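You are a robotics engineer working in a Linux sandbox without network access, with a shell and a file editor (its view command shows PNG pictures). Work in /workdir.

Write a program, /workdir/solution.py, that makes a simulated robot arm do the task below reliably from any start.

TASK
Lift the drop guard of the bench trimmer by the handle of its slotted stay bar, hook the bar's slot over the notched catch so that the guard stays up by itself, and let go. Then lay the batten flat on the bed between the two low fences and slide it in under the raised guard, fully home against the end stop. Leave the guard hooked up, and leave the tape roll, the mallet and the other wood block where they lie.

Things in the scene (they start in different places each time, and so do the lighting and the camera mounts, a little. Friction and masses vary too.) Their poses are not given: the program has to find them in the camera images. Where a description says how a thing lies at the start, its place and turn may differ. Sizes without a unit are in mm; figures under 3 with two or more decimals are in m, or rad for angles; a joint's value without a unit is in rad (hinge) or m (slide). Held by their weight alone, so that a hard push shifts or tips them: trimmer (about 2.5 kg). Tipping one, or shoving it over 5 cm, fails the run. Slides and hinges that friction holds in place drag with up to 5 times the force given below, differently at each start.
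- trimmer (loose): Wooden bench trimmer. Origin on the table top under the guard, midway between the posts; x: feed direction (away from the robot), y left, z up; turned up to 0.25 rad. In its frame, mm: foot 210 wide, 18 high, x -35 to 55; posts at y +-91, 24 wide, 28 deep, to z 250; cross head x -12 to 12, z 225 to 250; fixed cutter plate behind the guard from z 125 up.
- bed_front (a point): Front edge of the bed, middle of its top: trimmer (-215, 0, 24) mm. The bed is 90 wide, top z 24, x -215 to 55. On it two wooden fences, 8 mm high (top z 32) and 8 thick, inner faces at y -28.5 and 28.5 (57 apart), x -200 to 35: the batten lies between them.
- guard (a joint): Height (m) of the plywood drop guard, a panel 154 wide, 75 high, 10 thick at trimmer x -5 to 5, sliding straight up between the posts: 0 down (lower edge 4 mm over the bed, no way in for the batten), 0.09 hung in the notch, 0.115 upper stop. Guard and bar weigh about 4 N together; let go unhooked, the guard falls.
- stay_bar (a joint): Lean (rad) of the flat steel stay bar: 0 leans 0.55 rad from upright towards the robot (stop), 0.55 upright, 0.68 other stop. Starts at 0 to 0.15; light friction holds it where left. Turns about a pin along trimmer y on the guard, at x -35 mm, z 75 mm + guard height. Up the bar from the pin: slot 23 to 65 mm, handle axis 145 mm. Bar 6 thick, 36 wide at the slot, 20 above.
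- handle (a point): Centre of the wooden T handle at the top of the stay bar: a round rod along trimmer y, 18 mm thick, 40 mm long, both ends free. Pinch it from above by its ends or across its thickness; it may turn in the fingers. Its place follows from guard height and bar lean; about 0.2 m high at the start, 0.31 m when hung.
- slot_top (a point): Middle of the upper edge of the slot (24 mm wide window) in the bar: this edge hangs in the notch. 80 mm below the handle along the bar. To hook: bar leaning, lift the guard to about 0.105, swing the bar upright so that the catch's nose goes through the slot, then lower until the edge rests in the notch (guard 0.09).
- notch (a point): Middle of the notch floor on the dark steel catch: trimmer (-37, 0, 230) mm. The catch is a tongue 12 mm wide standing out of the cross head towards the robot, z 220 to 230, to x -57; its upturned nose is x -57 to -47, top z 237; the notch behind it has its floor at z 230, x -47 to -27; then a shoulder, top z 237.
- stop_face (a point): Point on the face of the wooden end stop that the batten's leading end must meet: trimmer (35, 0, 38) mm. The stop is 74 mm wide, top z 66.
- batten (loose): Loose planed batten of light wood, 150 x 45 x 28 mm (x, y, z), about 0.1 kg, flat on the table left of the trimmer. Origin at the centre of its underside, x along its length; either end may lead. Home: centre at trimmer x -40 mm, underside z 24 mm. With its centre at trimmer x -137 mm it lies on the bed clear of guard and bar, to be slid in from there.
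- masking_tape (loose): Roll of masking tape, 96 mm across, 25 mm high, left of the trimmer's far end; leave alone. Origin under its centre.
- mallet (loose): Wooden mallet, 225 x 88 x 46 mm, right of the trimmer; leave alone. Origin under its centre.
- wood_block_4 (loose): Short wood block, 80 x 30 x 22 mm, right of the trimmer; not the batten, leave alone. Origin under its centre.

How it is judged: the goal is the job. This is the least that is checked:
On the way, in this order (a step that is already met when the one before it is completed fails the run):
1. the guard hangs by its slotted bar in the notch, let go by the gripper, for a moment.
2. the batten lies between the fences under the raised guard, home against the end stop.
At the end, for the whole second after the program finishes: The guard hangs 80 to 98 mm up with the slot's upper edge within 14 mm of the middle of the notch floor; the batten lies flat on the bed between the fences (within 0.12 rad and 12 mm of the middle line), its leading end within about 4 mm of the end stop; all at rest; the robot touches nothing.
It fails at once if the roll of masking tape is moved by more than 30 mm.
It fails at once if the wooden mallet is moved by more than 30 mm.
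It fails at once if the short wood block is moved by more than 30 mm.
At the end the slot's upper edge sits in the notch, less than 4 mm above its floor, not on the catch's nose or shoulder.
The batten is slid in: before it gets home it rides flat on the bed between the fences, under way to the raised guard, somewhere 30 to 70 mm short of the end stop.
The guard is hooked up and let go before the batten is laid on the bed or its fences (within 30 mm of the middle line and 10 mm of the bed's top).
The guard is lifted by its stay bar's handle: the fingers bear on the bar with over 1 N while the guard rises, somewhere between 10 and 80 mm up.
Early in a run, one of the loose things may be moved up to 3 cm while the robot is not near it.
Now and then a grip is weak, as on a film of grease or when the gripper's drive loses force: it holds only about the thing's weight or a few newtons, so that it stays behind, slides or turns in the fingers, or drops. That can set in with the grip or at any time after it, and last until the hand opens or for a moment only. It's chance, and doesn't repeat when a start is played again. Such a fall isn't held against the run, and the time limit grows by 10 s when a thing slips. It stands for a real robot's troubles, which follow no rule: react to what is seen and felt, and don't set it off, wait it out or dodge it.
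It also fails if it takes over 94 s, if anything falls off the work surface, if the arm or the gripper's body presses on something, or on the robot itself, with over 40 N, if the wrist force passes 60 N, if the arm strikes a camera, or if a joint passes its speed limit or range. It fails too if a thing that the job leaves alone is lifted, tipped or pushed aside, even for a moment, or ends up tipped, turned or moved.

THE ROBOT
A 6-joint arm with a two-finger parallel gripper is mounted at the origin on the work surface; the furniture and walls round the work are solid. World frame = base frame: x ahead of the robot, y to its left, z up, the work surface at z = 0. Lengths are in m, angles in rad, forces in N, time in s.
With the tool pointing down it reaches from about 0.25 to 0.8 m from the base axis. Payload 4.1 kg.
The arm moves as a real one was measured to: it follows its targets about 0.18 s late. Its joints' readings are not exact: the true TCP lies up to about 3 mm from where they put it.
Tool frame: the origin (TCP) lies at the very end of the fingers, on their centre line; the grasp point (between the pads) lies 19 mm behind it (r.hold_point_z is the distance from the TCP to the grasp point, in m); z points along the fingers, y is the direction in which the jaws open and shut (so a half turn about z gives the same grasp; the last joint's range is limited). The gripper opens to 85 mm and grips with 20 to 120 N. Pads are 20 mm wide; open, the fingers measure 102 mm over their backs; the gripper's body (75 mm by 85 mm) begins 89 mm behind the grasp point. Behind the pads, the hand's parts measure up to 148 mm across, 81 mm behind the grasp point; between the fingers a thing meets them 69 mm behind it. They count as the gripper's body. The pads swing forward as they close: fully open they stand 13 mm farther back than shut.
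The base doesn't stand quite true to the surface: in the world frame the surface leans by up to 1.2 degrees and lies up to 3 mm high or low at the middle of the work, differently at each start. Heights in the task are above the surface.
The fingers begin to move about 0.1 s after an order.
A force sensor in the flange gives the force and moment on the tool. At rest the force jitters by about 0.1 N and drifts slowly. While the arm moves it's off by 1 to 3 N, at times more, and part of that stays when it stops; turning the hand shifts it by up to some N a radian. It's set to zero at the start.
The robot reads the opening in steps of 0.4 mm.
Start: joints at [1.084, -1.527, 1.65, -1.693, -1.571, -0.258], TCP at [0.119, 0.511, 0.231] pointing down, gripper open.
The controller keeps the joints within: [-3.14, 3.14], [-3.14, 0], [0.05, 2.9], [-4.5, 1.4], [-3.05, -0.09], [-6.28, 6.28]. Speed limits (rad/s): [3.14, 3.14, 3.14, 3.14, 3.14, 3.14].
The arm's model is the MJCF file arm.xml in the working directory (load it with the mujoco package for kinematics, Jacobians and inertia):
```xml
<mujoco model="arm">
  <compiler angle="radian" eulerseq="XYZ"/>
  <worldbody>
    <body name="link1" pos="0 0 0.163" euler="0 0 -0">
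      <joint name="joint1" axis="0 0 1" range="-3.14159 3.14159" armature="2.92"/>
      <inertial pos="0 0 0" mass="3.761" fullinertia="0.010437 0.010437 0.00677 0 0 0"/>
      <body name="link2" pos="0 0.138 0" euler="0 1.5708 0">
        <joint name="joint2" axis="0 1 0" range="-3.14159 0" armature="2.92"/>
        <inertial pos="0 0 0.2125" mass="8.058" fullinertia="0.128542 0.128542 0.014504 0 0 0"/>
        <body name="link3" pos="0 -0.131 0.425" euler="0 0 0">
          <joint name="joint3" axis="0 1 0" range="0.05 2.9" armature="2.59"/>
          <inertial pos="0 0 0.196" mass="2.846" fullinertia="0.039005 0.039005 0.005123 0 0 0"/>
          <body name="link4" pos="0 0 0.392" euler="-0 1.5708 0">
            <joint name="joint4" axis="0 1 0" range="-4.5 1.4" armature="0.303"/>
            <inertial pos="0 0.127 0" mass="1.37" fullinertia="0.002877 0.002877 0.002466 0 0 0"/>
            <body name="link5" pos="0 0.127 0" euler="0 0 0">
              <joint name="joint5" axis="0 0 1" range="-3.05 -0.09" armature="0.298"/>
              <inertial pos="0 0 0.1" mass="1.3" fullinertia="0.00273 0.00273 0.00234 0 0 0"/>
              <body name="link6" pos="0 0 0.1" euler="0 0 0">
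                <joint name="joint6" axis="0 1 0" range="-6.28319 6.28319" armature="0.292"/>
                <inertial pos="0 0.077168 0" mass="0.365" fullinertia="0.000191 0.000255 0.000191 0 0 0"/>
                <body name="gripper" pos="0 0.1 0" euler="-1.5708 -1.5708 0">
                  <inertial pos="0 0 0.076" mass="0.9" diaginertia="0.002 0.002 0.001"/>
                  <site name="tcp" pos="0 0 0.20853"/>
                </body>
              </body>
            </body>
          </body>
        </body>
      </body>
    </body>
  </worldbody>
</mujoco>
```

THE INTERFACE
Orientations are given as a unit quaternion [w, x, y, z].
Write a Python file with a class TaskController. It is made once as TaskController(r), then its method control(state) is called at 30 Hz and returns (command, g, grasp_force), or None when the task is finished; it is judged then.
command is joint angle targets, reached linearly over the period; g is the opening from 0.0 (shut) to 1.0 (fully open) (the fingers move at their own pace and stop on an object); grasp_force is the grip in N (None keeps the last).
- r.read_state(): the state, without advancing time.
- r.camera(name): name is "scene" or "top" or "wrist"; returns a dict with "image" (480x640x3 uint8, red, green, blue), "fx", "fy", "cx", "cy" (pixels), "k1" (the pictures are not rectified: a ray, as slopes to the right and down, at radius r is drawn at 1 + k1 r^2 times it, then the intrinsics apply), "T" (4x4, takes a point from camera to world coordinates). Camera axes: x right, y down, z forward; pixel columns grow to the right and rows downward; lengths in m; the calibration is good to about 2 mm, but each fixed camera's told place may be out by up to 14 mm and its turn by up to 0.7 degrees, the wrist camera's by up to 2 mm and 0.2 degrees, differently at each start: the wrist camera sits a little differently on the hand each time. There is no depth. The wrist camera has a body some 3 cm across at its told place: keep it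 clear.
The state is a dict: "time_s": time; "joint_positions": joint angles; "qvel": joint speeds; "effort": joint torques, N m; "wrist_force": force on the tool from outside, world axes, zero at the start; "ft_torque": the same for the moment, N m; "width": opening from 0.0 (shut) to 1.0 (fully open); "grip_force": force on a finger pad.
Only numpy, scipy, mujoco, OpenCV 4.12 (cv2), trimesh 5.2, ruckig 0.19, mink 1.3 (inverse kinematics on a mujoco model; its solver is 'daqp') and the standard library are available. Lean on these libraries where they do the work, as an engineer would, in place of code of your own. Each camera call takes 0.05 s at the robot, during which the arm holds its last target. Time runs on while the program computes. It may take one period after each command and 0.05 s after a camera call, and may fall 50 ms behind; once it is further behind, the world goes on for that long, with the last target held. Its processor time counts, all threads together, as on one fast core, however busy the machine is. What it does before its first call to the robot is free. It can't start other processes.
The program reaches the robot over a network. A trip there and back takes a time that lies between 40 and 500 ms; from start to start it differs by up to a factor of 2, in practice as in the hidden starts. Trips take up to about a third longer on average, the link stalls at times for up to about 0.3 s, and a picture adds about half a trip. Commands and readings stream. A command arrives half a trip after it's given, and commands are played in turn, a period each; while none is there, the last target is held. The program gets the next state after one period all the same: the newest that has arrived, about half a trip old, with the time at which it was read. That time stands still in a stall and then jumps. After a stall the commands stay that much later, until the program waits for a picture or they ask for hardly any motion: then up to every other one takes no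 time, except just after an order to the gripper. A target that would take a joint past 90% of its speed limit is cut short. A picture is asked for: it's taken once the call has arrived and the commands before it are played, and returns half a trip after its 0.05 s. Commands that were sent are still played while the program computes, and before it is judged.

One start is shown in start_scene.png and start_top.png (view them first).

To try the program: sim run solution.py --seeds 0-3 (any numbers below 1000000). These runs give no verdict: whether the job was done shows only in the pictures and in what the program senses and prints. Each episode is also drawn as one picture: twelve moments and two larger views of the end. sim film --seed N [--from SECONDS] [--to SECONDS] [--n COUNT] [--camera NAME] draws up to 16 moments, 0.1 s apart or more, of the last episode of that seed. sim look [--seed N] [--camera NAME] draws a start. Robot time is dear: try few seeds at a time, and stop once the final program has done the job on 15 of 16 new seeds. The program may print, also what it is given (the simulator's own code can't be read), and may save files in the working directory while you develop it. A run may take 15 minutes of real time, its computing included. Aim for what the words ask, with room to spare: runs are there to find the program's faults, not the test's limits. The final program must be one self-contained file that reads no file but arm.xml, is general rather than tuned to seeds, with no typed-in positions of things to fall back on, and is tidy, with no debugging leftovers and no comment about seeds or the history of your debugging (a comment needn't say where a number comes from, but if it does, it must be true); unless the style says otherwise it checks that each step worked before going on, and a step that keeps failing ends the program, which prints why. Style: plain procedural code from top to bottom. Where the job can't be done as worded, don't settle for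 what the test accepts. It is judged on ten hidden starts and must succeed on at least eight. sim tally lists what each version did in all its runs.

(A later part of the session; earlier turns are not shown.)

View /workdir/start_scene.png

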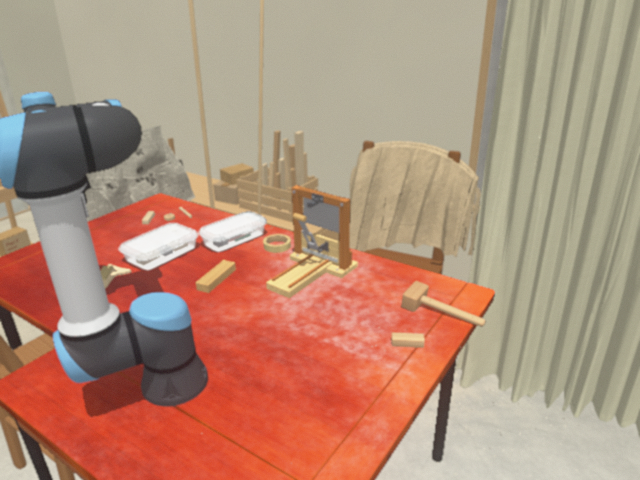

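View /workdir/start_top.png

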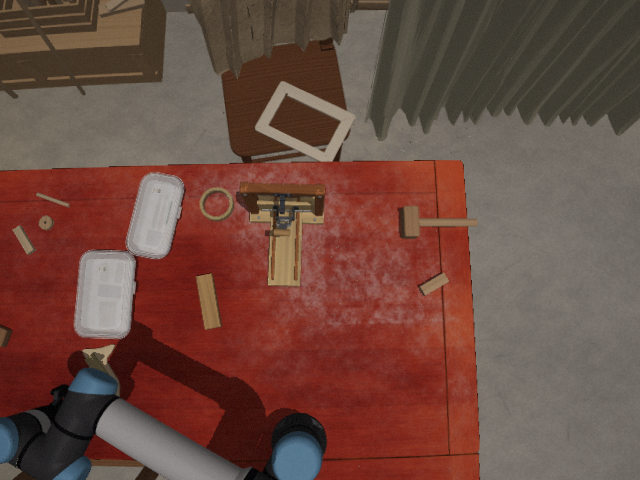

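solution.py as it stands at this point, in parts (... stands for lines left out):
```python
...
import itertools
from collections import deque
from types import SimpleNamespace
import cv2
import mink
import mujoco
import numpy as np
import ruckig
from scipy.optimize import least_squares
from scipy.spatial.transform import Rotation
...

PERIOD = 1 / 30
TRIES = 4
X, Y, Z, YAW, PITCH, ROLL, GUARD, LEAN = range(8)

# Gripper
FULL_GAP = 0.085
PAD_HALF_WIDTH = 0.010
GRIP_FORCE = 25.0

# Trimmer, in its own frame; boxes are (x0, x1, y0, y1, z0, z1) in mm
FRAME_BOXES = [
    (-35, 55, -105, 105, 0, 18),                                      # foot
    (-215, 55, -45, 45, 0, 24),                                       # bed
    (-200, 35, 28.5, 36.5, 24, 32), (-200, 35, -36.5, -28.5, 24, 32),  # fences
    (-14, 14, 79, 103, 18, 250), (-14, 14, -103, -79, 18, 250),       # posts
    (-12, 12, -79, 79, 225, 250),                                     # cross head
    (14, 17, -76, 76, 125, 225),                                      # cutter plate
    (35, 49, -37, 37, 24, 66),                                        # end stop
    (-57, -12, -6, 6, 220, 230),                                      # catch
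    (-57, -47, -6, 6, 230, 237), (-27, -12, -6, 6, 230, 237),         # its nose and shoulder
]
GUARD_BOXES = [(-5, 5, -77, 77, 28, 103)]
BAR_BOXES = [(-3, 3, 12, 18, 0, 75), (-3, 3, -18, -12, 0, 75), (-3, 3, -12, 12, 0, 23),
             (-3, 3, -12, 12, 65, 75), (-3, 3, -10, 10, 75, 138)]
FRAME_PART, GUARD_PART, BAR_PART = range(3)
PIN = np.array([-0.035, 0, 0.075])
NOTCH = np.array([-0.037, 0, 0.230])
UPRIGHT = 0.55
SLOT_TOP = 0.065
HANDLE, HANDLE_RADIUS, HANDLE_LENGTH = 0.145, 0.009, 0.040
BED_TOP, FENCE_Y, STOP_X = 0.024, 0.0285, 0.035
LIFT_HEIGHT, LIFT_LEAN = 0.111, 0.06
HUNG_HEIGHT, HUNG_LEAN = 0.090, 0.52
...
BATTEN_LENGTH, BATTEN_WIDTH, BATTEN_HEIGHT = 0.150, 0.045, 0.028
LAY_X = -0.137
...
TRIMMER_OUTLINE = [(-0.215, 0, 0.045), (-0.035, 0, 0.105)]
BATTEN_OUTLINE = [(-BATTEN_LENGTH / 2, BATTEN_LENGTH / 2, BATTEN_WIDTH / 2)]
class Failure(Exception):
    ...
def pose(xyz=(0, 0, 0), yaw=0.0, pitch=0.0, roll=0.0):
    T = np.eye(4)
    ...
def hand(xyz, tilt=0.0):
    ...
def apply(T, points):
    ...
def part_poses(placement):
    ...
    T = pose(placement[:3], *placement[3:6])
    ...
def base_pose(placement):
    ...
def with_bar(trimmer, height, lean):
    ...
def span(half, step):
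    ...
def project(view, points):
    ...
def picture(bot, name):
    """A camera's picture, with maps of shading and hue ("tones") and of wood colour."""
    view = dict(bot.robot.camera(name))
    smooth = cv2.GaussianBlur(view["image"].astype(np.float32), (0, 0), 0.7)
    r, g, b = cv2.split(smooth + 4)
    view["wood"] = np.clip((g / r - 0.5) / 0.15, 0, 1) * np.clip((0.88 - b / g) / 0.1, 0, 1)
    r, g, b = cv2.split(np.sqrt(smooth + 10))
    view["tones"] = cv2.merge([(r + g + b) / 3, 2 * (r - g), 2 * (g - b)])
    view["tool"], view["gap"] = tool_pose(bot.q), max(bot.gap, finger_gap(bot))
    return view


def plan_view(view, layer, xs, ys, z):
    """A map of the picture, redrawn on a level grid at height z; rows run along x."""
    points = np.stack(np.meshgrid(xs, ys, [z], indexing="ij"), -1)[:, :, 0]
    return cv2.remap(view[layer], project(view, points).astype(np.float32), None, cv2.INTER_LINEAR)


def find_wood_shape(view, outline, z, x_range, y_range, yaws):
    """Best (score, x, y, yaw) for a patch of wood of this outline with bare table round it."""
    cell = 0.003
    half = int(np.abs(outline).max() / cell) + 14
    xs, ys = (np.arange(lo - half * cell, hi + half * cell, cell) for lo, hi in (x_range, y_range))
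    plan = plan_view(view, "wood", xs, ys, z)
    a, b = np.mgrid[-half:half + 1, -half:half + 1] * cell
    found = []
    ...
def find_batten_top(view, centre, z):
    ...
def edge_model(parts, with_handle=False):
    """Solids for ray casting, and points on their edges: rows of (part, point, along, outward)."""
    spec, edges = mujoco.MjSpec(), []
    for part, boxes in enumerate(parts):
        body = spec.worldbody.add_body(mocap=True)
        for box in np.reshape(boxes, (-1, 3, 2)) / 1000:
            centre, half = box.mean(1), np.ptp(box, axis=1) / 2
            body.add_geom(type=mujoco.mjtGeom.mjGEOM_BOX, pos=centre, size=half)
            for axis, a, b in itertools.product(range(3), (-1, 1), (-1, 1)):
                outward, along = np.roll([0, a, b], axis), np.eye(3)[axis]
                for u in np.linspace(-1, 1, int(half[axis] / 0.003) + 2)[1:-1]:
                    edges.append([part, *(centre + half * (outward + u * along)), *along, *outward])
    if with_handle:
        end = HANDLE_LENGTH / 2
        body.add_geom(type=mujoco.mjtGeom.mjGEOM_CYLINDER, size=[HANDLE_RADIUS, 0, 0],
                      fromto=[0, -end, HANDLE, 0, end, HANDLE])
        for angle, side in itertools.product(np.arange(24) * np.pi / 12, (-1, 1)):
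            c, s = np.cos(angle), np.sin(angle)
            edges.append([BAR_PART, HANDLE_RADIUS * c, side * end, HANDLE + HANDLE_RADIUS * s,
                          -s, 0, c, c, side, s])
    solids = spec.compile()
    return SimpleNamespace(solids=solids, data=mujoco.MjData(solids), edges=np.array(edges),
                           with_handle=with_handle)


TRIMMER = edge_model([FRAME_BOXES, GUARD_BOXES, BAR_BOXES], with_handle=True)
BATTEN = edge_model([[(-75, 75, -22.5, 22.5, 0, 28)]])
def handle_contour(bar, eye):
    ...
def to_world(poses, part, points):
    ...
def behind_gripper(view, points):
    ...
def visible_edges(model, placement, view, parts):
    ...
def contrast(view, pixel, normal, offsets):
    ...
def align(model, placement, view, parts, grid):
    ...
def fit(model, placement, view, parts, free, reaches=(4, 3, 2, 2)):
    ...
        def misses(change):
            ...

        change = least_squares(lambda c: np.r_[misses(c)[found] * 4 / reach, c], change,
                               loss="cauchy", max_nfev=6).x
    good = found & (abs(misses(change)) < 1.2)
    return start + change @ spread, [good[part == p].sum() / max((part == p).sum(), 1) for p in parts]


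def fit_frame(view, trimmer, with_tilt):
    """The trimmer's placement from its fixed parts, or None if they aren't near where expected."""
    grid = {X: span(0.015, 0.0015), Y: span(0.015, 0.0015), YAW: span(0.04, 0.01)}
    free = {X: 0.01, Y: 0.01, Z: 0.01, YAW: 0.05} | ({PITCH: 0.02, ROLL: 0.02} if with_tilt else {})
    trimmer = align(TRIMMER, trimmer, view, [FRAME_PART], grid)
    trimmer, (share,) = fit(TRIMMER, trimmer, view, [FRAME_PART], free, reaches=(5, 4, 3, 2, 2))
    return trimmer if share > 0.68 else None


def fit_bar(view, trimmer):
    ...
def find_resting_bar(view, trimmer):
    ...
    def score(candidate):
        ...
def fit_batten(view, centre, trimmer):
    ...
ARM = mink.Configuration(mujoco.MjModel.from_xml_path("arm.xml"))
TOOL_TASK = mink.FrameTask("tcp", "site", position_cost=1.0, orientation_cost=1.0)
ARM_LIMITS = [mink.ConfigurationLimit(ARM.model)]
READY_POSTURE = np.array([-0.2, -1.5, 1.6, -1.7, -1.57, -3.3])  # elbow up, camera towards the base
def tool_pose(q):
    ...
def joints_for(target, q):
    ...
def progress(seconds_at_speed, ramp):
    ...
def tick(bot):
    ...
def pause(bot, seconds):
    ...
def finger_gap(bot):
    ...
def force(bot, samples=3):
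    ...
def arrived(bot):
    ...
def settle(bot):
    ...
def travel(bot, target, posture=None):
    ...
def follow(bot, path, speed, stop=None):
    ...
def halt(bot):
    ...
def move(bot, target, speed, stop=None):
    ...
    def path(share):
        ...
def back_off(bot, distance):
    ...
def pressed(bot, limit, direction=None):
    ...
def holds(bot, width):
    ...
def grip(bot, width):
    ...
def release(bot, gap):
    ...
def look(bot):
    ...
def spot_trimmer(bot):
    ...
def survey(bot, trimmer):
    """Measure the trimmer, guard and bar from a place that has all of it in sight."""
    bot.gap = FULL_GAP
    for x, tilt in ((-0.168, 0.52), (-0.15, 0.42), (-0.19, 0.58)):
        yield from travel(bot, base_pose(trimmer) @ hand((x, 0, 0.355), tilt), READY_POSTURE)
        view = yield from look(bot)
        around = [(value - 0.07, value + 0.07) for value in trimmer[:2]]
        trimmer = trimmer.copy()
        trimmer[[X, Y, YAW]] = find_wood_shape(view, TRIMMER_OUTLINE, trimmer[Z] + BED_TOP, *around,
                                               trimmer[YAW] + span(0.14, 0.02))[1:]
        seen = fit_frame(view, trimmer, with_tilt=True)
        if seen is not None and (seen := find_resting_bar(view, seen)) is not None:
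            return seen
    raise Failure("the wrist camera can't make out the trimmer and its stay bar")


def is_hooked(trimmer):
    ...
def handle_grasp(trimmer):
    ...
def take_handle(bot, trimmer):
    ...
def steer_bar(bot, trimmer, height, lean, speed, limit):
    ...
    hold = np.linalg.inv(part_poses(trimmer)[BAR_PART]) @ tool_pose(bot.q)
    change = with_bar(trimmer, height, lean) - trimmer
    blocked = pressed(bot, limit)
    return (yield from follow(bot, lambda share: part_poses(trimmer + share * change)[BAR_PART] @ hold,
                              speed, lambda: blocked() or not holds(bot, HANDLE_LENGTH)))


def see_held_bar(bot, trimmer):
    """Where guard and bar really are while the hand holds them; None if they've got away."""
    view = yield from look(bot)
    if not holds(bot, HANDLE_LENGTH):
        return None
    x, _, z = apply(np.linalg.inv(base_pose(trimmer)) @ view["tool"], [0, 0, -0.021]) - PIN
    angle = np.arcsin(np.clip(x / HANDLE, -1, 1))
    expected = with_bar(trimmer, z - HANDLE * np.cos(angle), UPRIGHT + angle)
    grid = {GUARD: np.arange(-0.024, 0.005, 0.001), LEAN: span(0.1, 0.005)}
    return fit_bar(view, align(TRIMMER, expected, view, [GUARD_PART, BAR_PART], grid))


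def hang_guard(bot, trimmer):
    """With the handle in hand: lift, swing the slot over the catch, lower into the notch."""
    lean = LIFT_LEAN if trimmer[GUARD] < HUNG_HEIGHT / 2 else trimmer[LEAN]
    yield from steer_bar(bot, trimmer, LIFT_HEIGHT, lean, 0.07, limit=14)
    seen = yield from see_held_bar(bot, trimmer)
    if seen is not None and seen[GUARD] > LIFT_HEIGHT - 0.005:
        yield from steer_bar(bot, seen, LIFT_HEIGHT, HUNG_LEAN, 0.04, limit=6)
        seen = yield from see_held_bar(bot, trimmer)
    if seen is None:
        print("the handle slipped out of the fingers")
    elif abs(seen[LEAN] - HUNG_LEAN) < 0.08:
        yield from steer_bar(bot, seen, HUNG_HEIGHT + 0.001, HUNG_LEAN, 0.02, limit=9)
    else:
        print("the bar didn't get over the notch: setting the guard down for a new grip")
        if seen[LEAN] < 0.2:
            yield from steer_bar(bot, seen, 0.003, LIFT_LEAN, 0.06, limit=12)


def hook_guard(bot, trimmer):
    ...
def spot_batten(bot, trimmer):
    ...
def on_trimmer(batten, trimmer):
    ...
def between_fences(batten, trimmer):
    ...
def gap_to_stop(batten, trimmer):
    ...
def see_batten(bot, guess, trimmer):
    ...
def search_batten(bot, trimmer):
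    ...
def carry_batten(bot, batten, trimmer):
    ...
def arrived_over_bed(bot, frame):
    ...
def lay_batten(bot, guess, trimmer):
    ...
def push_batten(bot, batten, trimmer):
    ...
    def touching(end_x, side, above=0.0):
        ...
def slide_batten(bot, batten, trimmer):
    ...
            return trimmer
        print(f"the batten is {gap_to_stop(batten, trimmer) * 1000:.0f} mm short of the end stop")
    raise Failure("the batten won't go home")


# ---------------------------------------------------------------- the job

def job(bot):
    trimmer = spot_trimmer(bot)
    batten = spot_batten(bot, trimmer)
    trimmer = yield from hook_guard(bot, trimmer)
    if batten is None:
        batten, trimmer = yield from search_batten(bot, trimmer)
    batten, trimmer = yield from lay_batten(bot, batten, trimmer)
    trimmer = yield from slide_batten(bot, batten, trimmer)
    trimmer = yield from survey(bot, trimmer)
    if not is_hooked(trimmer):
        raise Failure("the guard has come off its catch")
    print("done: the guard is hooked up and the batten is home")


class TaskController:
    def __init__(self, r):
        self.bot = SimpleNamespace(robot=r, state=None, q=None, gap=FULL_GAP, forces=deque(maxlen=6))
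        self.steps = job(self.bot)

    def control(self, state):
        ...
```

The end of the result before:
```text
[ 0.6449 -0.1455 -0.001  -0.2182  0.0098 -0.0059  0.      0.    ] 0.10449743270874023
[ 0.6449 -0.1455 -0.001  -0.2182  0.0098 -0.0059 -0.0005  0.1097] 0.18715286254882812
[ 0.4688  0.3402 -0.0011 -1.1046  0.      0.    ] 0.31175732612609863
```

```bash
cd /workdir; sim run dev/wrap.py --seeds 1
```

```text
seed 1: ran (37.92 s, 1.1 s of it while the program computed)
  peaks (forces smoothed over 0.04 s; joint_speed as a share of its limit): {'wrist_N': 12.91, 'joint_speed': 0.69}
  printed:
       v2 fit [0] [ 0.6572 -0.1352 -0.0037  0.2148  0.0112  0.0059  0.      0.    ] [0.82]
       v2 fit [1, 2] [ 0.6572 -0.1352 -0.0037  0.2148  0.0112  0.0059  0.0007  0.1206] [0.81 0.91]
       v3 fit [0] [ 0.6561 -0.1507 -0.0015  0.2217  0.0112  0.0059  0.0007  0.1206] [0.6]
    the handle isn't where it was seen before
       v4 fit [0] [ 0.6482 -0.1535 -0.0031  0.2148  0.0106  0.0044  0.0007  0.1206] [0.84]
       v4 fit [1, 2] [ 0.6482 -0.1535 -0.0031  0.2148  0.0106  0.0044 -0.0006  0.1253] [0.8  0.85]
    the guard isn't hooked: height -0.001 m, lean 0.13 rad
       v5 fit [0] [ 0.6478 -0.1536 -0.0022  0.2148  0.0106  0.0044 -0.0006  0.1253] [0.83]
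       v5 fit [1, 2] [ 0.6478 -0.1536 -0.0022  0.2148  0.0106  0.0044 -0.0006  0.1245] [0.85 0.82]
    11.1-11.8 grip -> True
    11.8-14.0 steer_bar -> True
       v6 fit [1, 2] [ 0.6478 -0.1536 -0.0022  0.2148  0.0106  0.0044  0.1137  0.0395] [0.67 0.44]
    the handle slipped out of the fingers
       v7 fit [0] [ 0.6492 -0.1547 -0.0033  0.2204  0.0125  0.005  -0.0006  0.1253] [0.86]
       v7 fit [1, 2] [ 0.6492 -0.1547 -0.0033  0.2204  0.0125  0.005  -0.      0.0307] [0.74 0.95]
    the guard isn't hooked: height -0.000 m, lean 0.03 rad
       v8 fit [0] [ 0.6491 -0.1545 -0.0026  0.2207  0.0125  0.005  -0.      0.0307] [0.88]
       v8 fit [1, 2] [ 0.6491 -0.1545 -0.0026  0.2207  0.0125  0.005  -0.0001  0.0301] [0.8  0.85]
    20.6-21.3 grip -> True
    21.3-23.6 steer_bar -> True
       v9 fit [1, 2] [ 0.6491 -0.1545 -0.0026  0.2207  0.0125  0.005   0.1133  0.0422] [0.69 0.44]
    the handle slipped out of the fingers
       v10 fit [0] [ 0.6503 -0.1557 -0.0034  0.2276  0.0128  0.0052 -0.      0.0307] [0.85]
       v10 fit [1, 2] [ 0.6503 -0.1557 -0.0034  0.2276  0.0128  0.0052 -0.0002  0.0385] [0.74 0.96]
    the guard isn't hooked: height -0.000 m, lean 0.04 rad
       v11 fit [0] [ 0.6502 -0.1555 -0.0029  0.2277  0.0128  0.0052 -0.0002  0.0385] [0.87]
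       v11 fit [1, 2] [ 0.6502 -0.1555 -0.0029  0.2277  0.0128  0.0052  0.0001  0.0369] [0.79 0.81]
    30.2-30.9 grip -> True
    30.9-33.2 steer_bar -> True
       v12 fit [1, 2] [ 0.6502 -0.1555 -0.0029  0.2277  0.0128  0.0052  0.1132  0.0426] [0.67 0.44]
    the handle slipped out of the fingers
       v13 fit [0] [ 0.6514 -0.1567 -0.0035  0.2348  0.0131  0.0058 -0.0002  0.0385] [0.86]
       v13 fit [1, 2] [ 0.6514 -0.1567 -0.0035  0.2348  0.0131  0.0058 -0.0002  0.0382] [0.74 0.95]
    the guard isn't hooked: height -0.000 m, lean 0.04 rad
    giving up: the guard won't stay hooked up
    saved 0
seed 1 drawn, picture: /workdir/pics/film_4_1.png
1 run
```

```bash
cd /workdir; cat > dev/show.py <<'E'
import sys;sys.path.insert(0,'/workdir')
import solution as S,pickle,numpy as np,cv2
from types import SimpleNamespace as N
np.set_printoptions(precision=4,suppress=True,linewidth=200)
def load(n):return pickle.load(open(f'/workdir/dev/rec{n}.pkl','rb'))
def pic(v):
    o=S.picture(N(robot=N(camera=lambda n:v),q=S.READY_POSTURE,gap=.085,state={'width':1}),'x');o['tool']=v['tool'];o['gap']=v['gap'];return o
def draw(v,ps,z=3):
    im=cv2.resize(v['image'][...,::-1].copy(),None,fx=z,fy=z,interpolation=cv2.INTER_CUBIC)
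    for p in ps:
        k,P,uv,n=S.visible_edges(S.TRIMMER if len(p)==8 else S.BATTEN,p,v,[0,1,2])
        for kk,u in zip(k,uv):cv2.circle(im,tuple(np.round((u+.5)*z-.5).astype(int)),2 if z>2 else 1,[(255,0,0),(0,255,0),(255,0,255)][kk] if len(p)==8 else (0,0,255),-1)
    return im
def views(n,ids,z=3,crop=(0,480,170,470)):
    R=load(n);out=[]
    for i in ids:
        ps={len(f[1]):f[1] for f in R['fits'] if f[0]==i}
        out.append(draw(R['views'][i],ps.values(),z)[crop[0]*z:crop[1]*z,crop[2]*z:crop[3]*z])
    cv2.imwrite('/tmp/a.png',np.hstack(out))
def forces(n,a,b,step=2):
    R=load(n);tr=[f[1] for f in R['fits'] if len(f[1])==8 and R['views'][f[0]]['t']<b][-1];F=S.base_pose(tr);Fi=np.linalg.inv(F)
    L=[l for l in R['log'] if a<=l[0]['time_s']<=b];f0=np.mean([l[0]['wrist_force'] for l in L[:4]],0)
    for st,q,g in L[::step]:
        print(f"{st['time_s']:.2f}",np.round(1000*S.apply(Fi,S.tool_pose(st['joint_positions'])[:3,3]),1),np.round(1000*S.apply(Fi,S.tool_pose(q)[:3,3]),1),np.round((st['wrist_force']-f0)@F[:3,:3],1),round(st['width']*85,1),round(st['grip_force'],1))
E
cd dev; ln -sf ../arm.xml arm.xml; python -c "
from show import *
views(0,[5,6]);forces(0,10.6,15.2)"
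```

View /tmp/a.png

```text
10.61 [-93.1  -0.1 202.8] [-86.4  -0.  187.8] [ 0.7  0.  -0.4] 63.9 0.0
10.69 [-90.8  -0.1 197.6] [-86.2  -0.  187.4] [-0.2 -0.1 -0.1] 63.9 0.0
10.76 [-89.1  -0.  193.9] [-86.2   0.  187.4] [-0.2  0.4 -0.6] 63.9 0.0
10.82 [-88.    0.  191.3] [-86.2   0.  187.4] [ 0.1  0.8 -0.1] 63.9 0.0
10.89 [-87.1   0.  189.3] [-86.2   0.  187.4] [ 0.4  0.5 -0.1] 63.9 0.0
10.96 [-86.7   0.  188.3] [-86.2   0.  187.4] [0.3 0.6 0.2] 63.9 0.0
11.03 [-86.4   0.  187.8] [-86.2   0.  187.4] [0.3 0.5 0. ] 63.9 0.0
11.08 [-86.3   0.  187.6] [-86.2   0.  187.4] [0.1 0.6 0.3] 63.9 0.0
11.15 [-86.2   0.  187.5] [-86.2   0.  187.4] [ 0.3  0.4 -0.3] 63.9 0.0
11.22 [-86.2   0.  187.4] [-86.2   0.  187.4] [0.3 0.5 0.2] 63.9 0.0
11.28 [-86.2   0.  187.4] [-86.2   0.  187.4] [ 0.3  0.2 -0. ] 63.9 0.0
11.35 [-86.2   0.  187.4] [-86.2   0.  187.4] [ 0.4  0.3 -0.3] 55.5 0.0
11.43 [-86.2  -0.  187.4] [-86.2   0.  187.4] [-0.   0.3  0.3] 44.5 0.3
11.49 [-85.9   0.4 187.8] [-86.2   0.  187.4] [0.6 2.6 2.4] 38.4 26.3
11.55 [-85.9   0.3 187.8] [-86.2   0.  187.4] [-0.5  4.   4.8] 38.4 26.5
11.62 [-85.9   0.3 187.8] [-86.2   0.  187.4] [-0.7  3.9  4.7] 38.4 26.5
11.69 [-85.9   0.3 187.8] [-86.2   0.  187.4] [-0.7  4.   4.8] 38.4 26.5
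11.76 [-85.9   0.3 187.8] [-86.2   0.  187.4] [-0.6  4.   4.9] 38.4 26.5
11.82 [-85.9   0.3 187.8] [-86.2   0.  187.5] [-0.7  3.8  4.7] 38.4 26.5
11.89 [-85.9   0.3 187.8] [-86.3   0.  188.4] [-0.5  3.8  4.8] 38.4 26.5
11.96 [-85.9   0.3 187.8] [-86.4   0.  190.7] [-0.7  3.9  4.9] 38.4 26.5
12.03 [-85.9   0.3 187.8] [-86.7   0.  194.5] [0.1 3.5 3.7] 38.4 26.4
12.09 [-86.    0.3 187.9] [-87.   0. 199.] [ 3.1  2.  -2.2] 38.4 25.7
12.16 [-86.2   0.4 188.4] [-87.3   0.  203.7] [ 4.6  0.9 -5.3] 38.4 25.9
12.22 [-86.3   0.4 190.1] [-87.6   0.  208.3] [ 4.6  1.1 -5. ] 38.4 25.9
12.28 [-86.5   0.4 192.6] [-87.9   0.  213. ] [ 4.2  1.3 -5.3] 38.4 25.9
12.36 [-86.8   0.4 197.3] [-88.2   0.  217.7] [ 4.3  1.1 -5.3] 38.4 25.9
12.42 [-87.    0.4 201.1] [-88.5   0.  222.3] [ 3.8  1.  -4.4] 38.4 25.9
12.47 [-87.2   0.4 204.4] [-88.8   0.  227. ] [ 4.2  1.7 -4.5] 38.4 25.9
12.55 [-87.6   0.4 210.1] [-89.1   0.  231.6] [ 4.6  1.3 -4.5] 38.4 25.9
12.62 [-87.9   0.4 214.7] [-89.5   0.  236.3] [ 4.6  1.5 -4.6] 38.4 25.8
12.69 [-88.2   0.4 219.9] [-89.8   0.  240.9] [ 3.9  1.6 -4.6] 38.4 25.8
12.76 [-88.6   0.4 224.6] [-90.1   0.  245.6] [ 3.5  1.4 -4.3] 38.4 25.8
12.82 [-88.8   0.4 228.7] [-90.4   0.  250.3] [ 4.7  1.2 -5.1] 38.4 25.8
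12.88 [-89.1   0.4 232.7] [-90.7   0.  254.9] [ 4.6  1.3 -5.3] 38.4 25.8
12.96 [-89.5   0.3 238.6] [-91.    0.  259.6] [ 4.9  1.5 -4.6] 38.4 25.9
13.03 [-89.8   0.4 243.2] [-91.3   0.  264.2] [ 3.9  1.4 -4.6] 38.4 25.9
13.08 [-90.    0.4 247.3] [-91.6   0.  268.9] [ 4.4  1.9 -5.2] 38.4 25.9
13.16 [-90.4   0.3 252.5] [-91.9   0.  273.5] [ 3.8  1.3 -4.9] 38.4 25.9
13.22 [-90.7   0.3 257.2] [-92.2   0.  278.2] [ 5.   1.1 -4.9] 38.4 25.9
13.29 [-91.    0.3 261.8] [-92.5   0.  282.8] [ 5.   1.6 -5. ] 38.4 25.9
13.36 [-91.3   0.3 266.5] [-92.8   0.  287.4] [ 4.8  1.  -4.9] 38.4 25.9
13.43 [-91.6   0.3 271.1] [-93.1   0.  291.4] [ 4.8  0.9 -5.4] 38.4 25.9
13.47 [-91.8   0.3 274.6] [-93.3   0.  294.1] [ 4.3  1.1 -4.9] 38.4 25.9
13.55 [-92.2   0.3 279.8] [-93.3   0.  295.2] [ 4.9  1.4 -4.9] 38.4 25.9
13.62 [-92.4   0.3 284.3] [-93.4   0.  295.4] [ 4.2  1.  -5.2] 38.4 25.9
13.68 [-92.7   0.3 288.3] [-93.4   0.  295.4] [ 4.8  1.  -4.8] 38.4 25.9
13.76 [-92.9   0.3 291.5] [-93.4   0.  295.4] [ 4.7  1.5 -4.5] 38.4 25.9
13.82 [-93.    0.3 293.3] [-93.4   0.  295.4] [ 5.   1.3 -5.2] 38.4 25.9
13.89 [-93.1   0.3 294.2] [-93.4   0.  295.4] [ 4.5  1.1 -5.1] 38.4 25.9
13.96 [-93.1   0.3 294.6] [-93.4   0.  295.4] [ 4.3  1.4 -5. ] 38.4 25.9
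14.03 [-93.1   0.3 294.9] [-93.4   0.  295.4] [ 4.7  0.9 -5.1] 38.4 25.9
14.09 [-93.2   0.3 295. ] [-93.4   0.  295.4] [ 4.4  1.  -4.8] 38.4 25.9
14.15 [-93.2   0.3 295. ] [-93.4   0.  295.4] [ 4.7  1.  -4.9] 38.4 25.9
14.22 [-93.2   0.3 295. ] [-93.4   0.  295.4] [ 4.6  1.1 -5. ] 38.4 25.9
14.29 [-93.2   0.3 295. ] [-93.4   0.  295.4] [ 4.8  1.3 -4.8] 38.4 25.9
14.33 [-93.2   0.3 295.1] [-93.4   0.  295.4] [ 4.6  0.8 -4.9] 38.4 25.9
14.43 [-93.2   0.3 295.1] [-93.4   0.  295.4] [ 4.7  1.  -5. ] 38.4 25.9
14.67 [-93.2   0.3 295.1] [-93.4   0.  295.4] [ 4.6  1.  -4.9] 38.4 25.9
14.73 [-93.2   0.3 295.1] [-93.4   0.  295.4] [ 4.5  1.3 -4.9] 38.4 25.9
14.80 [-93.2   0.3 295.1] [-93.4   0.  295.4] [ 4.5  1.2 -5. ] 38.4 25.9
14.86 [-93.3   0.2 295.1] [-93.4   0.  295.4] [-0.4  0.7 -0.2] 44.5 0.0
14.93 [-93.3   0.  295.4] [-93.4   0.  295.4] [-0.7  0.9 -0.1] 55.5 0.0
15.00 [-93.4   0.  295.4] [-93.4   0.  295.6] [-0.5  0.7 -0.3] 63.5 0.0
15.07 [-93.4  -0.  295.4] [-94.    0.  296.7] [-0.5  0.8 -0.3] 63.9 0.0
15.13 [-93.4  -0.  295.4] [-95.6   0.  299.5] [-0.4  0.7 -0.2] 63.9 0.0
15.18 [-93.4   0.  295.4] [-98.2   0.  304.5] [-0.5  0.7 -0.5] 63.9 0.0
```

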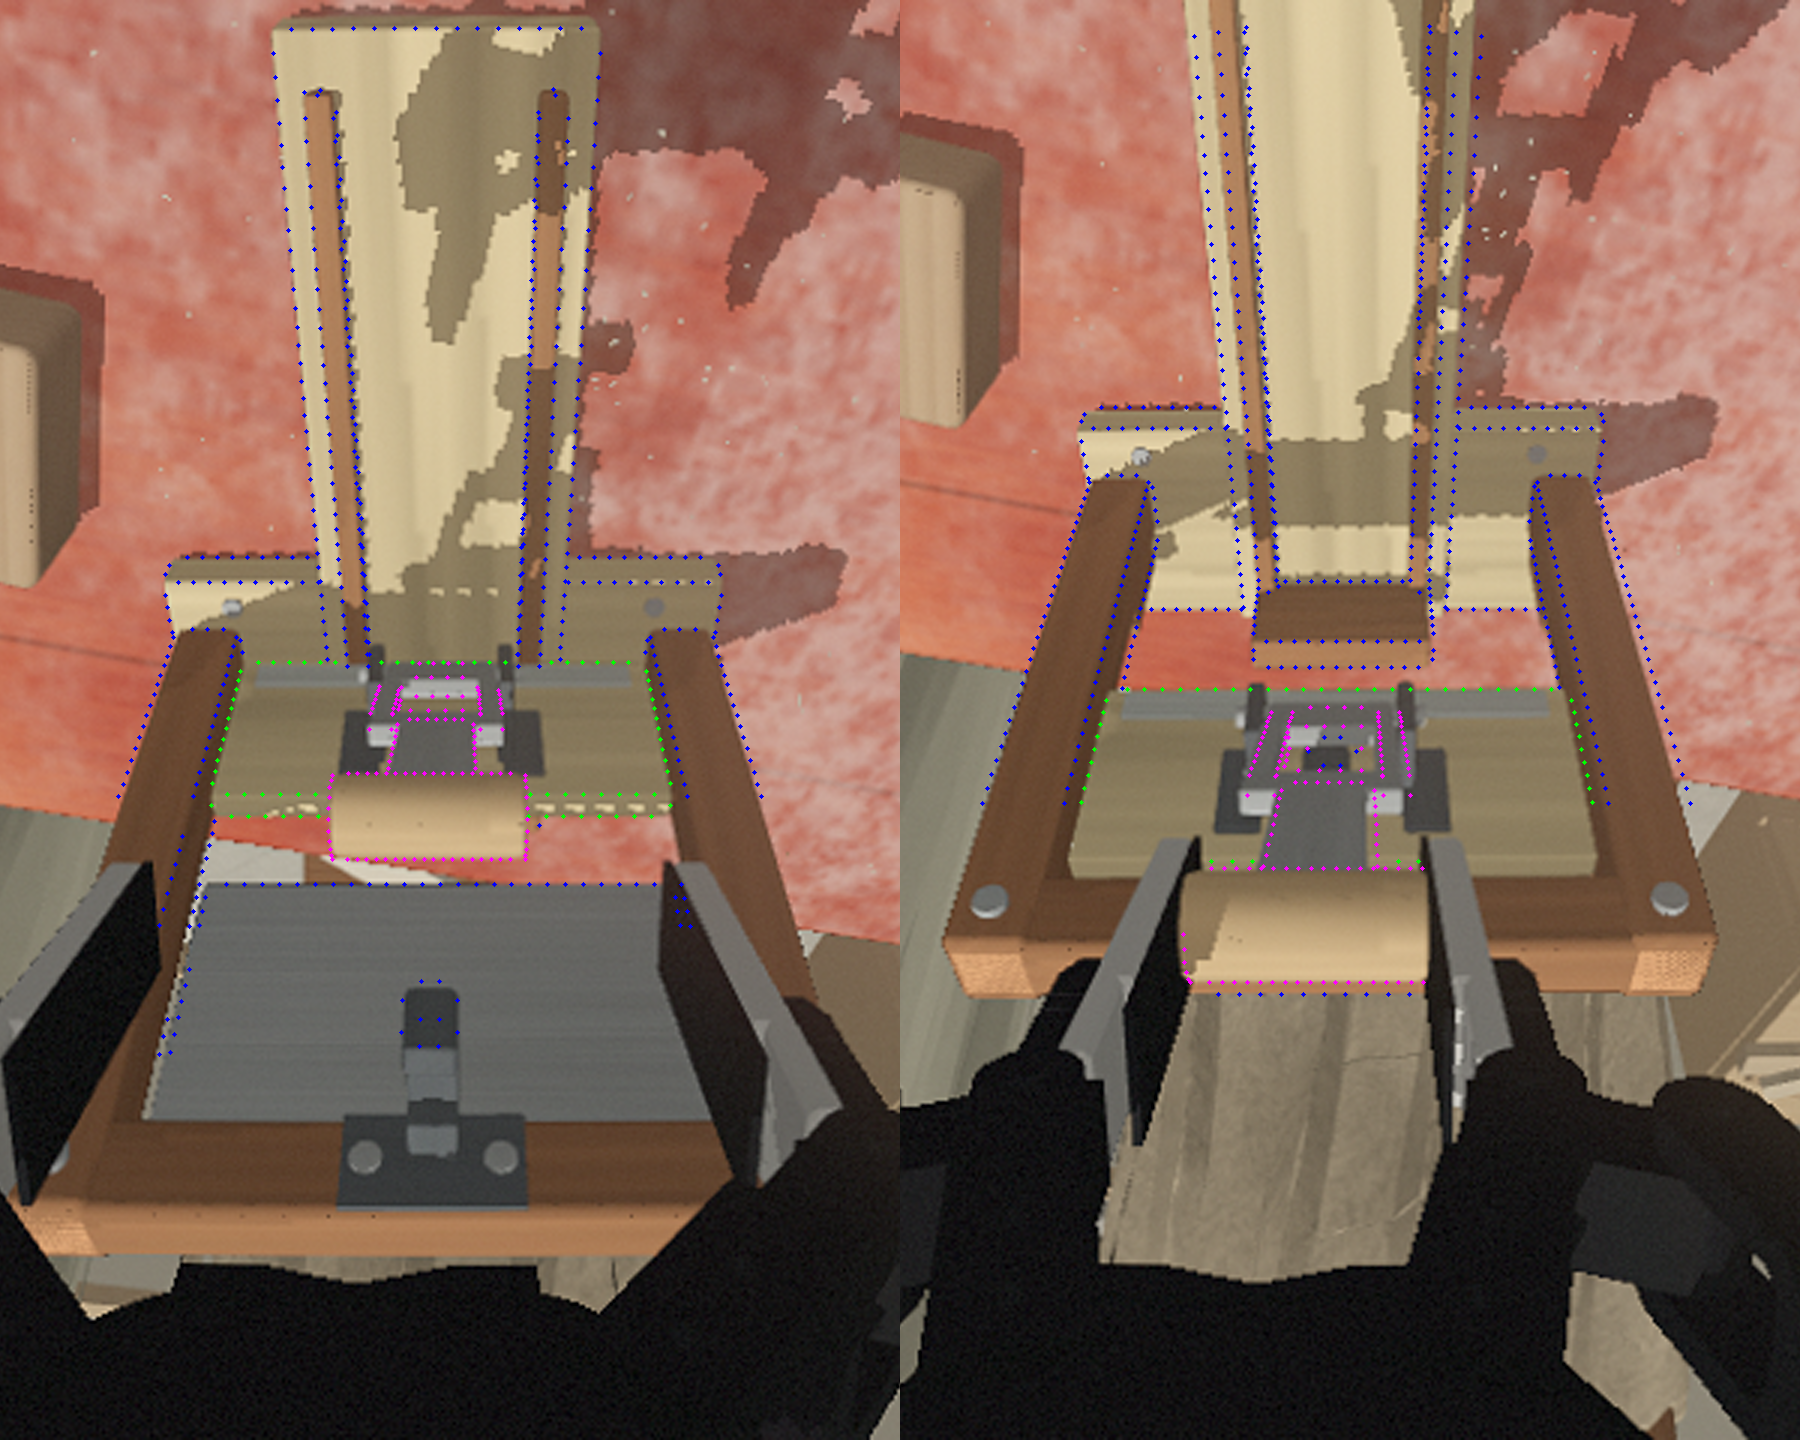

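```bash
cd /workdir; python - <<'E'
s=open('solution.py').read()
s=s.replace('''    view["tool"], view["gap"] = tool_pose(bot.q), max(bot.gap, finger_gap(bot))
    return view
''','''    view["tool"], view["gap"] = tool_pose(bot.q), max(bot.gap, finger_gap(bot))
    if name == "wrist":
        view["T"] = pose(bot.camera_shift * view["tool"][:3, Y]) @ view["T"]
    return view


def sideways_camera_shift(view):
    """The shift of the wrist camera along the jaws that centres the open fingers' black pads."""
    offsets = span(0.005, 0.0001)
    middle = 0.0
    for side in (-1, 1):
        tip = np.meshgrid(span(0.005, 0.001), side * (FULL_GAP / 2 + offsets), [-PAD_SWING], indexing="ij")
        pixels = project(view, apply(view["tool"], np.stack(tip, -1)[:, :, 0])).astype(np.float32)
        shade = cv2.remap(view["tones"], pixels, None, cv2.INTER_LINEAR)[..., 0].mean(0)
        darkening = np.log(shade[:-10] / shade[10:])
        middle += side * offsets[5 + darkening.argmax()] / 2
    return -middle
''')
s=s.replace("PAD_HALF_WIDTH = 0.010\n","PAD_HALF_WIDTH = 0.010\nPAD_SWING = 0.013\n")
s=s.replace("gap=FULL_GAP, forces=deque(maxlen=6))","gap=FULL_GAP, camera_shift=0.0,\n                                   forces=deque(maxlen=6))")
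s=s.replace("def job(bot):\n","def job(bot):\n    bot.camera_shift = sideways_camera_shift(picture(bot, \"wrist\"))\n")
s=s.replace('''    if not holds(bot, HANDLE_LENGTH):
        return None
    x, _, z''','''    if not holds(bot, HANDLE_LENGTH):
        return None
    if (seen := fit_frame(view, with_bar(trimmer, LIFT_HEIGHT, lean), with_tilt=False)) is not None:
        trimmer = seen
    x, _, z''')
s=s.replace("def see_held_bar(bot, trimmer):","def see_held_bar(bot, trimmer, lean):")
s=s.replace("seen = yield from see_held_bar(bot, trimmer)\n    if seen is not None","seen = yield from see_held_bar(bot, trimmer, lean)\n    if seen is not None")
s=s.replace("seen = yield from see_held_bar(bot, trimmer)\n","seen = yield from see_held_bar(bot, seen, HUNG_LEAN)\n")
open('solution.py','w').write(s)
E
cd dev; sed -i 's/gap=.085,state/gap=.085,camera_shift=0,state/' show.py; cat > t2.py <<'E'
from show import *
R=load(0)
for i in (2,4,5,7,8): print(S.sideways_camera_shift(pic(R['views'][i])))
p=pickle.load(open('p0.pkl','rb'));v=p['wrist'];v['tool']=S.tool_pose(p['state']['joint_positions']);v['gap']=.085;print('start',S.sideways_camera_shift(pic(v)))
F={f[0]:f[1] for f in R['fits']}
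vs={i:pic(R['views'][i]) for i in (4,5,6,7,8,9)}
for sh in (73,75,77,79,81,83):
  for lo in (0,):
    S.TRIMMER=S.edge_model([S.FRAME_BOXES,S.GUARD_BOXES,[(-3, 3, 12, 18, lo, sh), (-3, 3, -18, -12, lo, sh), (-3, 3, -12, 12, lo, 23),(-3, 3, -12, 12, 65, sh), (-3, 3, -10, 10, sh, 138)]],True)
    o=[]
    for i,v in vs.items():
        p=S.fit_frame(v,F[i],False);p,s=S.fit(S.TRIMMER,p,v,[1,2],{6:.005,7:.05},(3,2,2));o+=[p[6],p[7],s[1]]
        if sh==79:print(i,p);F[i]=p
    print(sh,lo,np.round(o,3))
S.TRIMMER=S.edge_model([S.FRAME_BOXES,S.GUARD_BOXES,S.BAR_BOXES],True)
cv2.imwrite('/tmp/a.png',np.hstack([draw(vs[i],[F[i]],8)[a*8:(a+120)*8,255*8:375*8] for i,a in ((5,195),(6,215))]))
E
python t2.py
```

View /tmp/a.png

```text
0.0021500000000000056
0.0022500000000000063
0.0022000000000000058
0.002250000000000006
0.002250000000000006
start 0.0022500000000000063
73 0 [-0.001  0.125  0.943 -0.001  0.124  0.821  0.113  0.045  0.693 -0.     0.031  0.952 -0.     0.031  0.815  0.113  0.048  0.74 ]
75 0 [-0.001  0.125  0.851 -0.001  0.125  0.822  0.113  0.045  0.68  -0.     0.031  0.952 -0.     0.031  0.832  0.113  0.048  0.712]
77 0 [-0.001  0.126  0.851 -0.001  0.125  0.824  0.113  0.045  0.686 -0.     0.031  0.964 -0.     0.031  0.824  0.113  0.049  0.706]
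4 [ 0.6482 -0.1535 -0.0031  0.2148  0.0106  0.0044 -0.0006  0.1254]
5 [ 0.6477 -0.1536 -0.0022  0.2151  0.0106  0.0044 -0.0006  0.1245]
6 [ 0.6501 -0.1543 -0.0042  0.2221  0.0106  0.0044  0.1132  0.0451]
7 [ 0.6493 -0.1547 -0.0034  0.2202  0.0125  0.005  -0.      0.031 ]
8 [ 0.6491 -0.1545 -0.0026  0.2207  0.0125  0.005  -0.0003  0.0314]
9 [ 0.6511 -0.1551 -0.0046  0.2292  0.0125  0.005   0.1129  0.0485]
79 0 [-0.001  0.125  0.851 -0.001  0.125  0.799  0.113  0.045  0.669 -0.     0.031  0.987 -0.     0.031  0.806  0.113  0.049  0.694]
81 0 [-0.001  0.126  0.874 -0.001  0.125  0.793  0.113  0.046  0.662 -0.     0.031  0.987 -0.     0.03   0.823  0.113  0.048  0.694]
83 0 [-0.001  0.125  0.874 -0.001  0.125  0.796  0.113  0.046  0.66  -0.     0.031  0.896 -0.     0.031  0.782  0.113  0.048  0.698]
```

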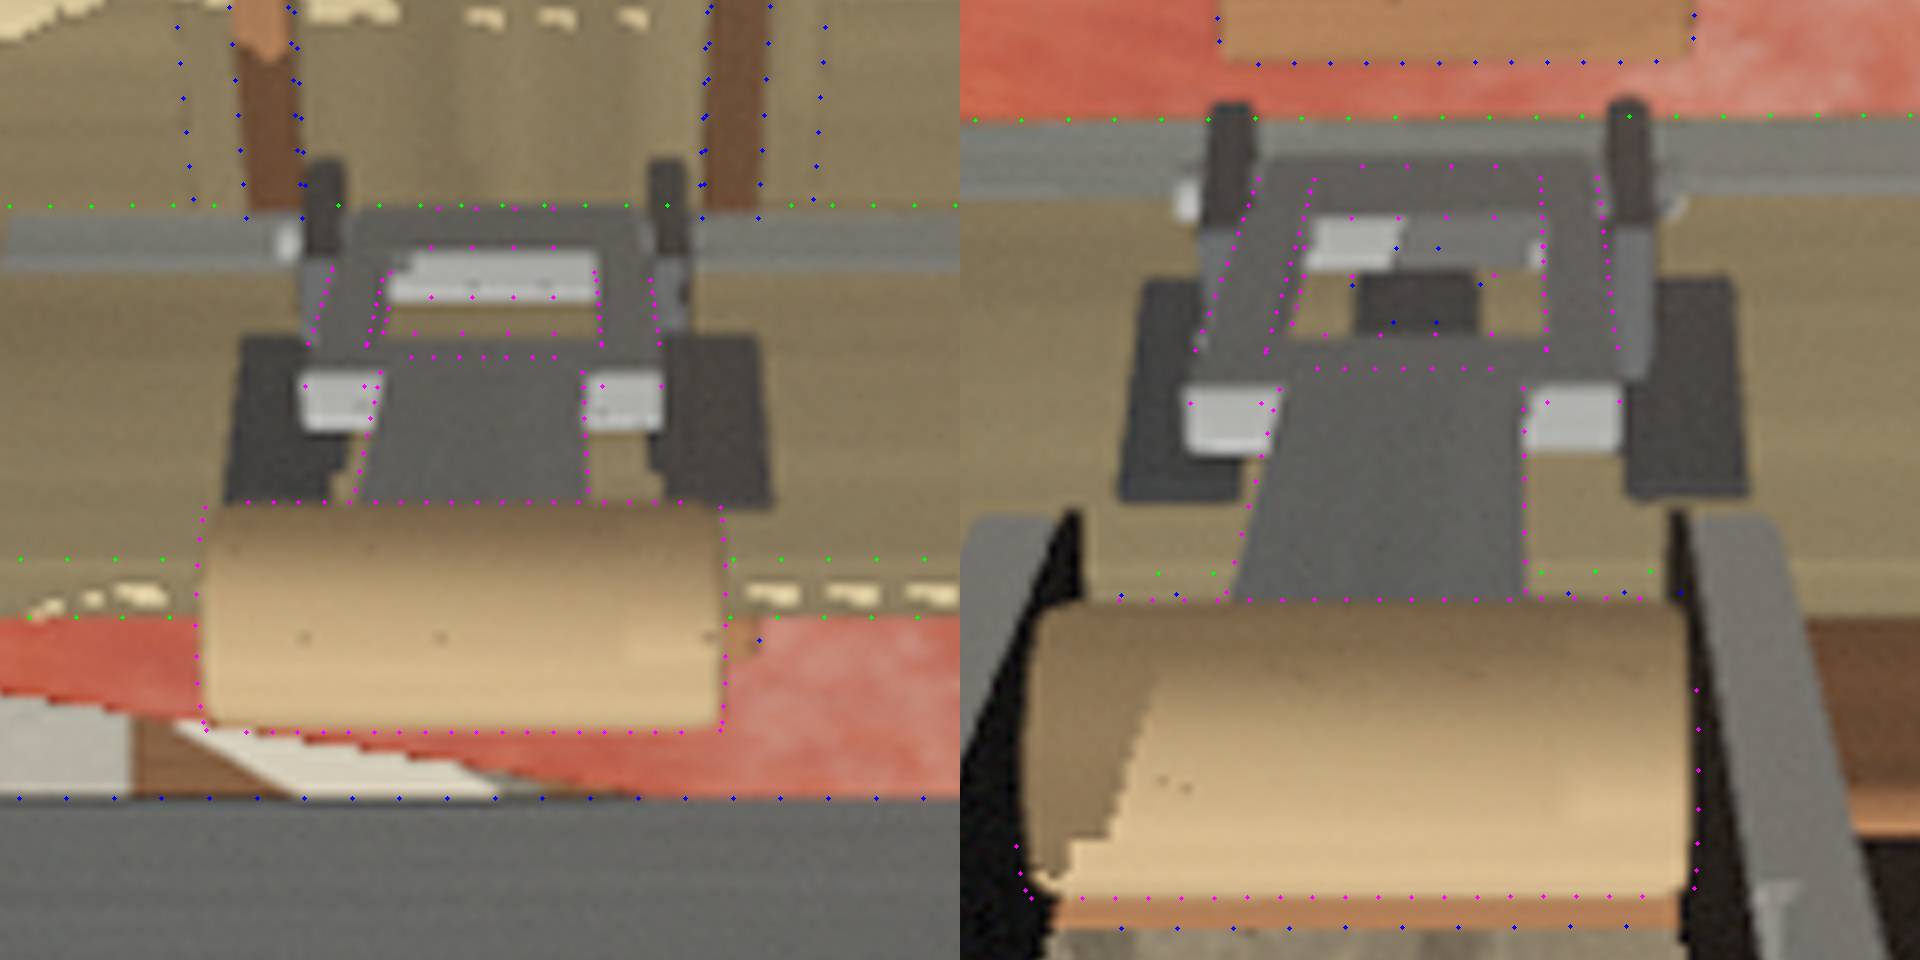

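```bash
cd /workdir; python - <<'E'
s=open('solution.py').read()
s=s.replace('''BAR_BOXES = [(-3, 3, 12, 18, 0, 75), (-3, 3, -18, -12, 0, 75), (-3, 3, -12, 12, 0, 23),
             (-3, 3, -12, 12, 65, 75), (-3, 3, -10, 10, 75, 138)]''','''BAR_BOXES = [(-3, 3, -18, 18, -5, 23), (-3, 3, 12, 18, 23, 65), (-3, 3, -18, -12, 23, 65),
             (-3, 3, -18, 18, 65, 81), (-3, 3, -10, 10, 81, 138)]''')
s=s.replace('''        for box in np.reshape(boxes, (-1, 3, 2)) / 1000:
''','''        boxes = np.reshape(boxes, (-1, 3, 2)) / 1000
        for box in boxes:
''')
s=s.replace('''                for u in np.linspace(-1, 1, int(half[axis] / 0.003) + 2)[1:-1]:
                    edges.append([part, *(centre + half * (outward + u * along)), *along, *outward])
''','''                quadrants = 1e-4 * np.roll([[0, 1, 1], [0, 1, -1], [0, -1, 1], [0, -1, -1]], axis, 1)
                for u in np.linspace(-1, 1, int(half[axis] / 0.003) + 2)[1:-1]:
                    point = centre + half * (outward + u * along)
                    near = (point + quadrants)[:, None]
                    filled = ((near >= boxes[..., 0]) & (near <= boxes[..., 1])).all(2).any(1)
                    if filled.sum() % 2:  # else it's a flush joint between boxes, or buried
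                        edges.append([part, *point, *along, *outward])
''')
s=s.replace("def fit_frame(view, trimmer, with_tilt):","def fit_frame(view, trimmer, also_free=()):")
s=s.replace("free = {X: 0.01, Y: 0.01, Z: 0.01, YAW: 0.05} | ({PITCH: 0.02, ROLL: 0.02} if with_tilt else {})\n    trimmer = align","free = {X: 0.01, Y: 0.01, YAW: 0.05} | dict.fromkeys(also_free, 0.015)\n    trimmer = align")
s=s.replace("fit_frame(view, trimmer, with_tilt=True)","fit_frame(view, trimmer, also_free=(Z, PITCH, ROLL))").replace(", with_tilt=False","")
s=s.replace("0.04, limit=6)","0.04, limit=9)")
open('solution.py','w').write(s)
E
sim run dev/wrap.py --seeds 1
```

```text
seed 1: ran (77.2 s, 6.3 s of it while the program computed)
  peaks (forces smoothed over 0.04 s; joint_speed as a share of its limit): {'wrist_N': 41.15, 'joint_speed': 0.69}
  printed:
       v3 fit [0] [ 0.6568 -0.1329 -0.0037  0.2146  0.0115  0.0062  0.      0.    ] [0.83]
       v3 fit [1, 2] [ 0.6568 -0.1329 -0.0037  0.2146  0.0115  0.0062  0.0008  0.1197] [0.79 0.98]
       v4 fit [0] [ 0.6568 -0.1484 -0.0037  0.2217  0.0115  0.0062  0.0008  0.1197] [0.58]
    the handle isn't where it was seen before
       v5 fit [0] [ 0.6477 -0.1513 -0.0029  0.2147  0.0095  0.0052  0.0008  0.1197] [0.85]
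       v5 fit [1, 2] [ 0.6477 -0.1513 -0.0029  0.2147  0.0095  0.0052  0.      0.1225] [0.8  0.99]
    the guard isn't hooked: height 0.000 m, lean 0.12 rad
       v6 fit [0] [ 0.6475 -0.1513 -0.0029  0.2147  0.0095  0.0052  0.      0.1225] [0.84]
       v6 fit [1, 2] [ 0.6475 -0.1513 -0.0029  0.2147  0.0095  0.0052  0.0002  0.1248] [0.94 0.91]
    11.3-12.0 grip -> True
    12.0-14.2 steer_bar -> True
       v7 fit [0] [ 0.6477 -0.1511 -0.0029  0.2163  0.0095  0.0052  0.111   0.06  ] [0.83]
       v7 fit [1, 2] [ 0.6477 -0.1511 -0.0029  0.2163  0.0095  0.0052  0.1124  0.0477] [0.9  0.81]
    14.7-17.5 steer_bar -> True
       v8 fit [0] [ 0.6476 -0.152  -0.0029  0.2136  0.0095  0.0052  0.111   0.52  ] [0.68]
       v8 fit [1, 2] [ 0.6476 -0.152  -0.0029  0.2136  0.0095  0.0052  0.1108  0.5211] [0.76 0.56]
    the handle slipped out of the fingers
       v9 fit [0] [ 0.6478 -0.1513 -0.0039  0.215   0.0132  0.0038  0.      0.1225] [0.75]
       v9 fit [1, 2] [ 0.6478 -0.1513 -0.0039  0.215   0.0132  0.0038  0.0914  0.5125] [0.77 0.89]
    0.0-21.2 hook_guard -> [ 0.6478 -0.1513 -0.0039  0.215   0.0132  0.0038  0.0914  0.5125]
       v10 fit [0] [ 0.4558  0.1809 -0.001   0.8049  0.      0.    ] [1.]
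    27.1-27.7 grip -> True
    23.7-37.2 carry_batten -> [ 0.5144 -0.1806 -0.001   0.215   0.      0.    ]
       v11 fit [0] [ 0.648  -0.1516 -0.0039  0.2153  0.0132  0.0038  0.0914  0.5125] [0.93]
       v11 fit [0] [ 0.5119 -0.1823  0.0325  0.2126  0.0653  0.0111] [0.85]
    42.9-43.5 grip -> True
    38.5-49.2 carry_batten -> [ 0.5147 -0.1809  0.0325  0.2153  0.      0.    ]
       v12 fit [0] [ 0.6477 -0.1516 -0.0039  0.2159  0.0132  0.0038  0.0914  0.5125] [0.91]
       v12 fit [0] [ 0.5151 -0.1821  0.0301  0.2133  0.0892  0.0062] [0.87]
    55.1-55.8 grip -> True
    50.6-61.3 carry_batten -> [ 0.5144 -0.181   0.0301  0.2159  0.      0.    ]
       v13 fit [0] [ 0.648  -0.1515 -0.0039  0.2156  0.0132  0.0038  0.0914  0.5125] [0.93]
       v13 fit [0] [ 0.5154 -0.182   0.0291  0.2146  0.0794  0.0102] [0.9]
    66.8-67.5 grip -> True
    62.7-73.0 carry_batten -> [ 0.5147 -0.1809  0.0291  0.2156  0.      0.    ]
       v14 fit [0] [ 0.6478 -0.1515 -0.0039  0.2159  0.0132  0.0038  0.0914  0.5125] [0.91]
       v14 fit [0] [ 0.5148 -0.1821  0.03    0.2141  0.0815  0.0073] [0.9]
    giving up: the batten won't lie between the fences
    saved 1
seed 1 drawn, picture: /workdir/pics/film_5_1.png
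1 run
```

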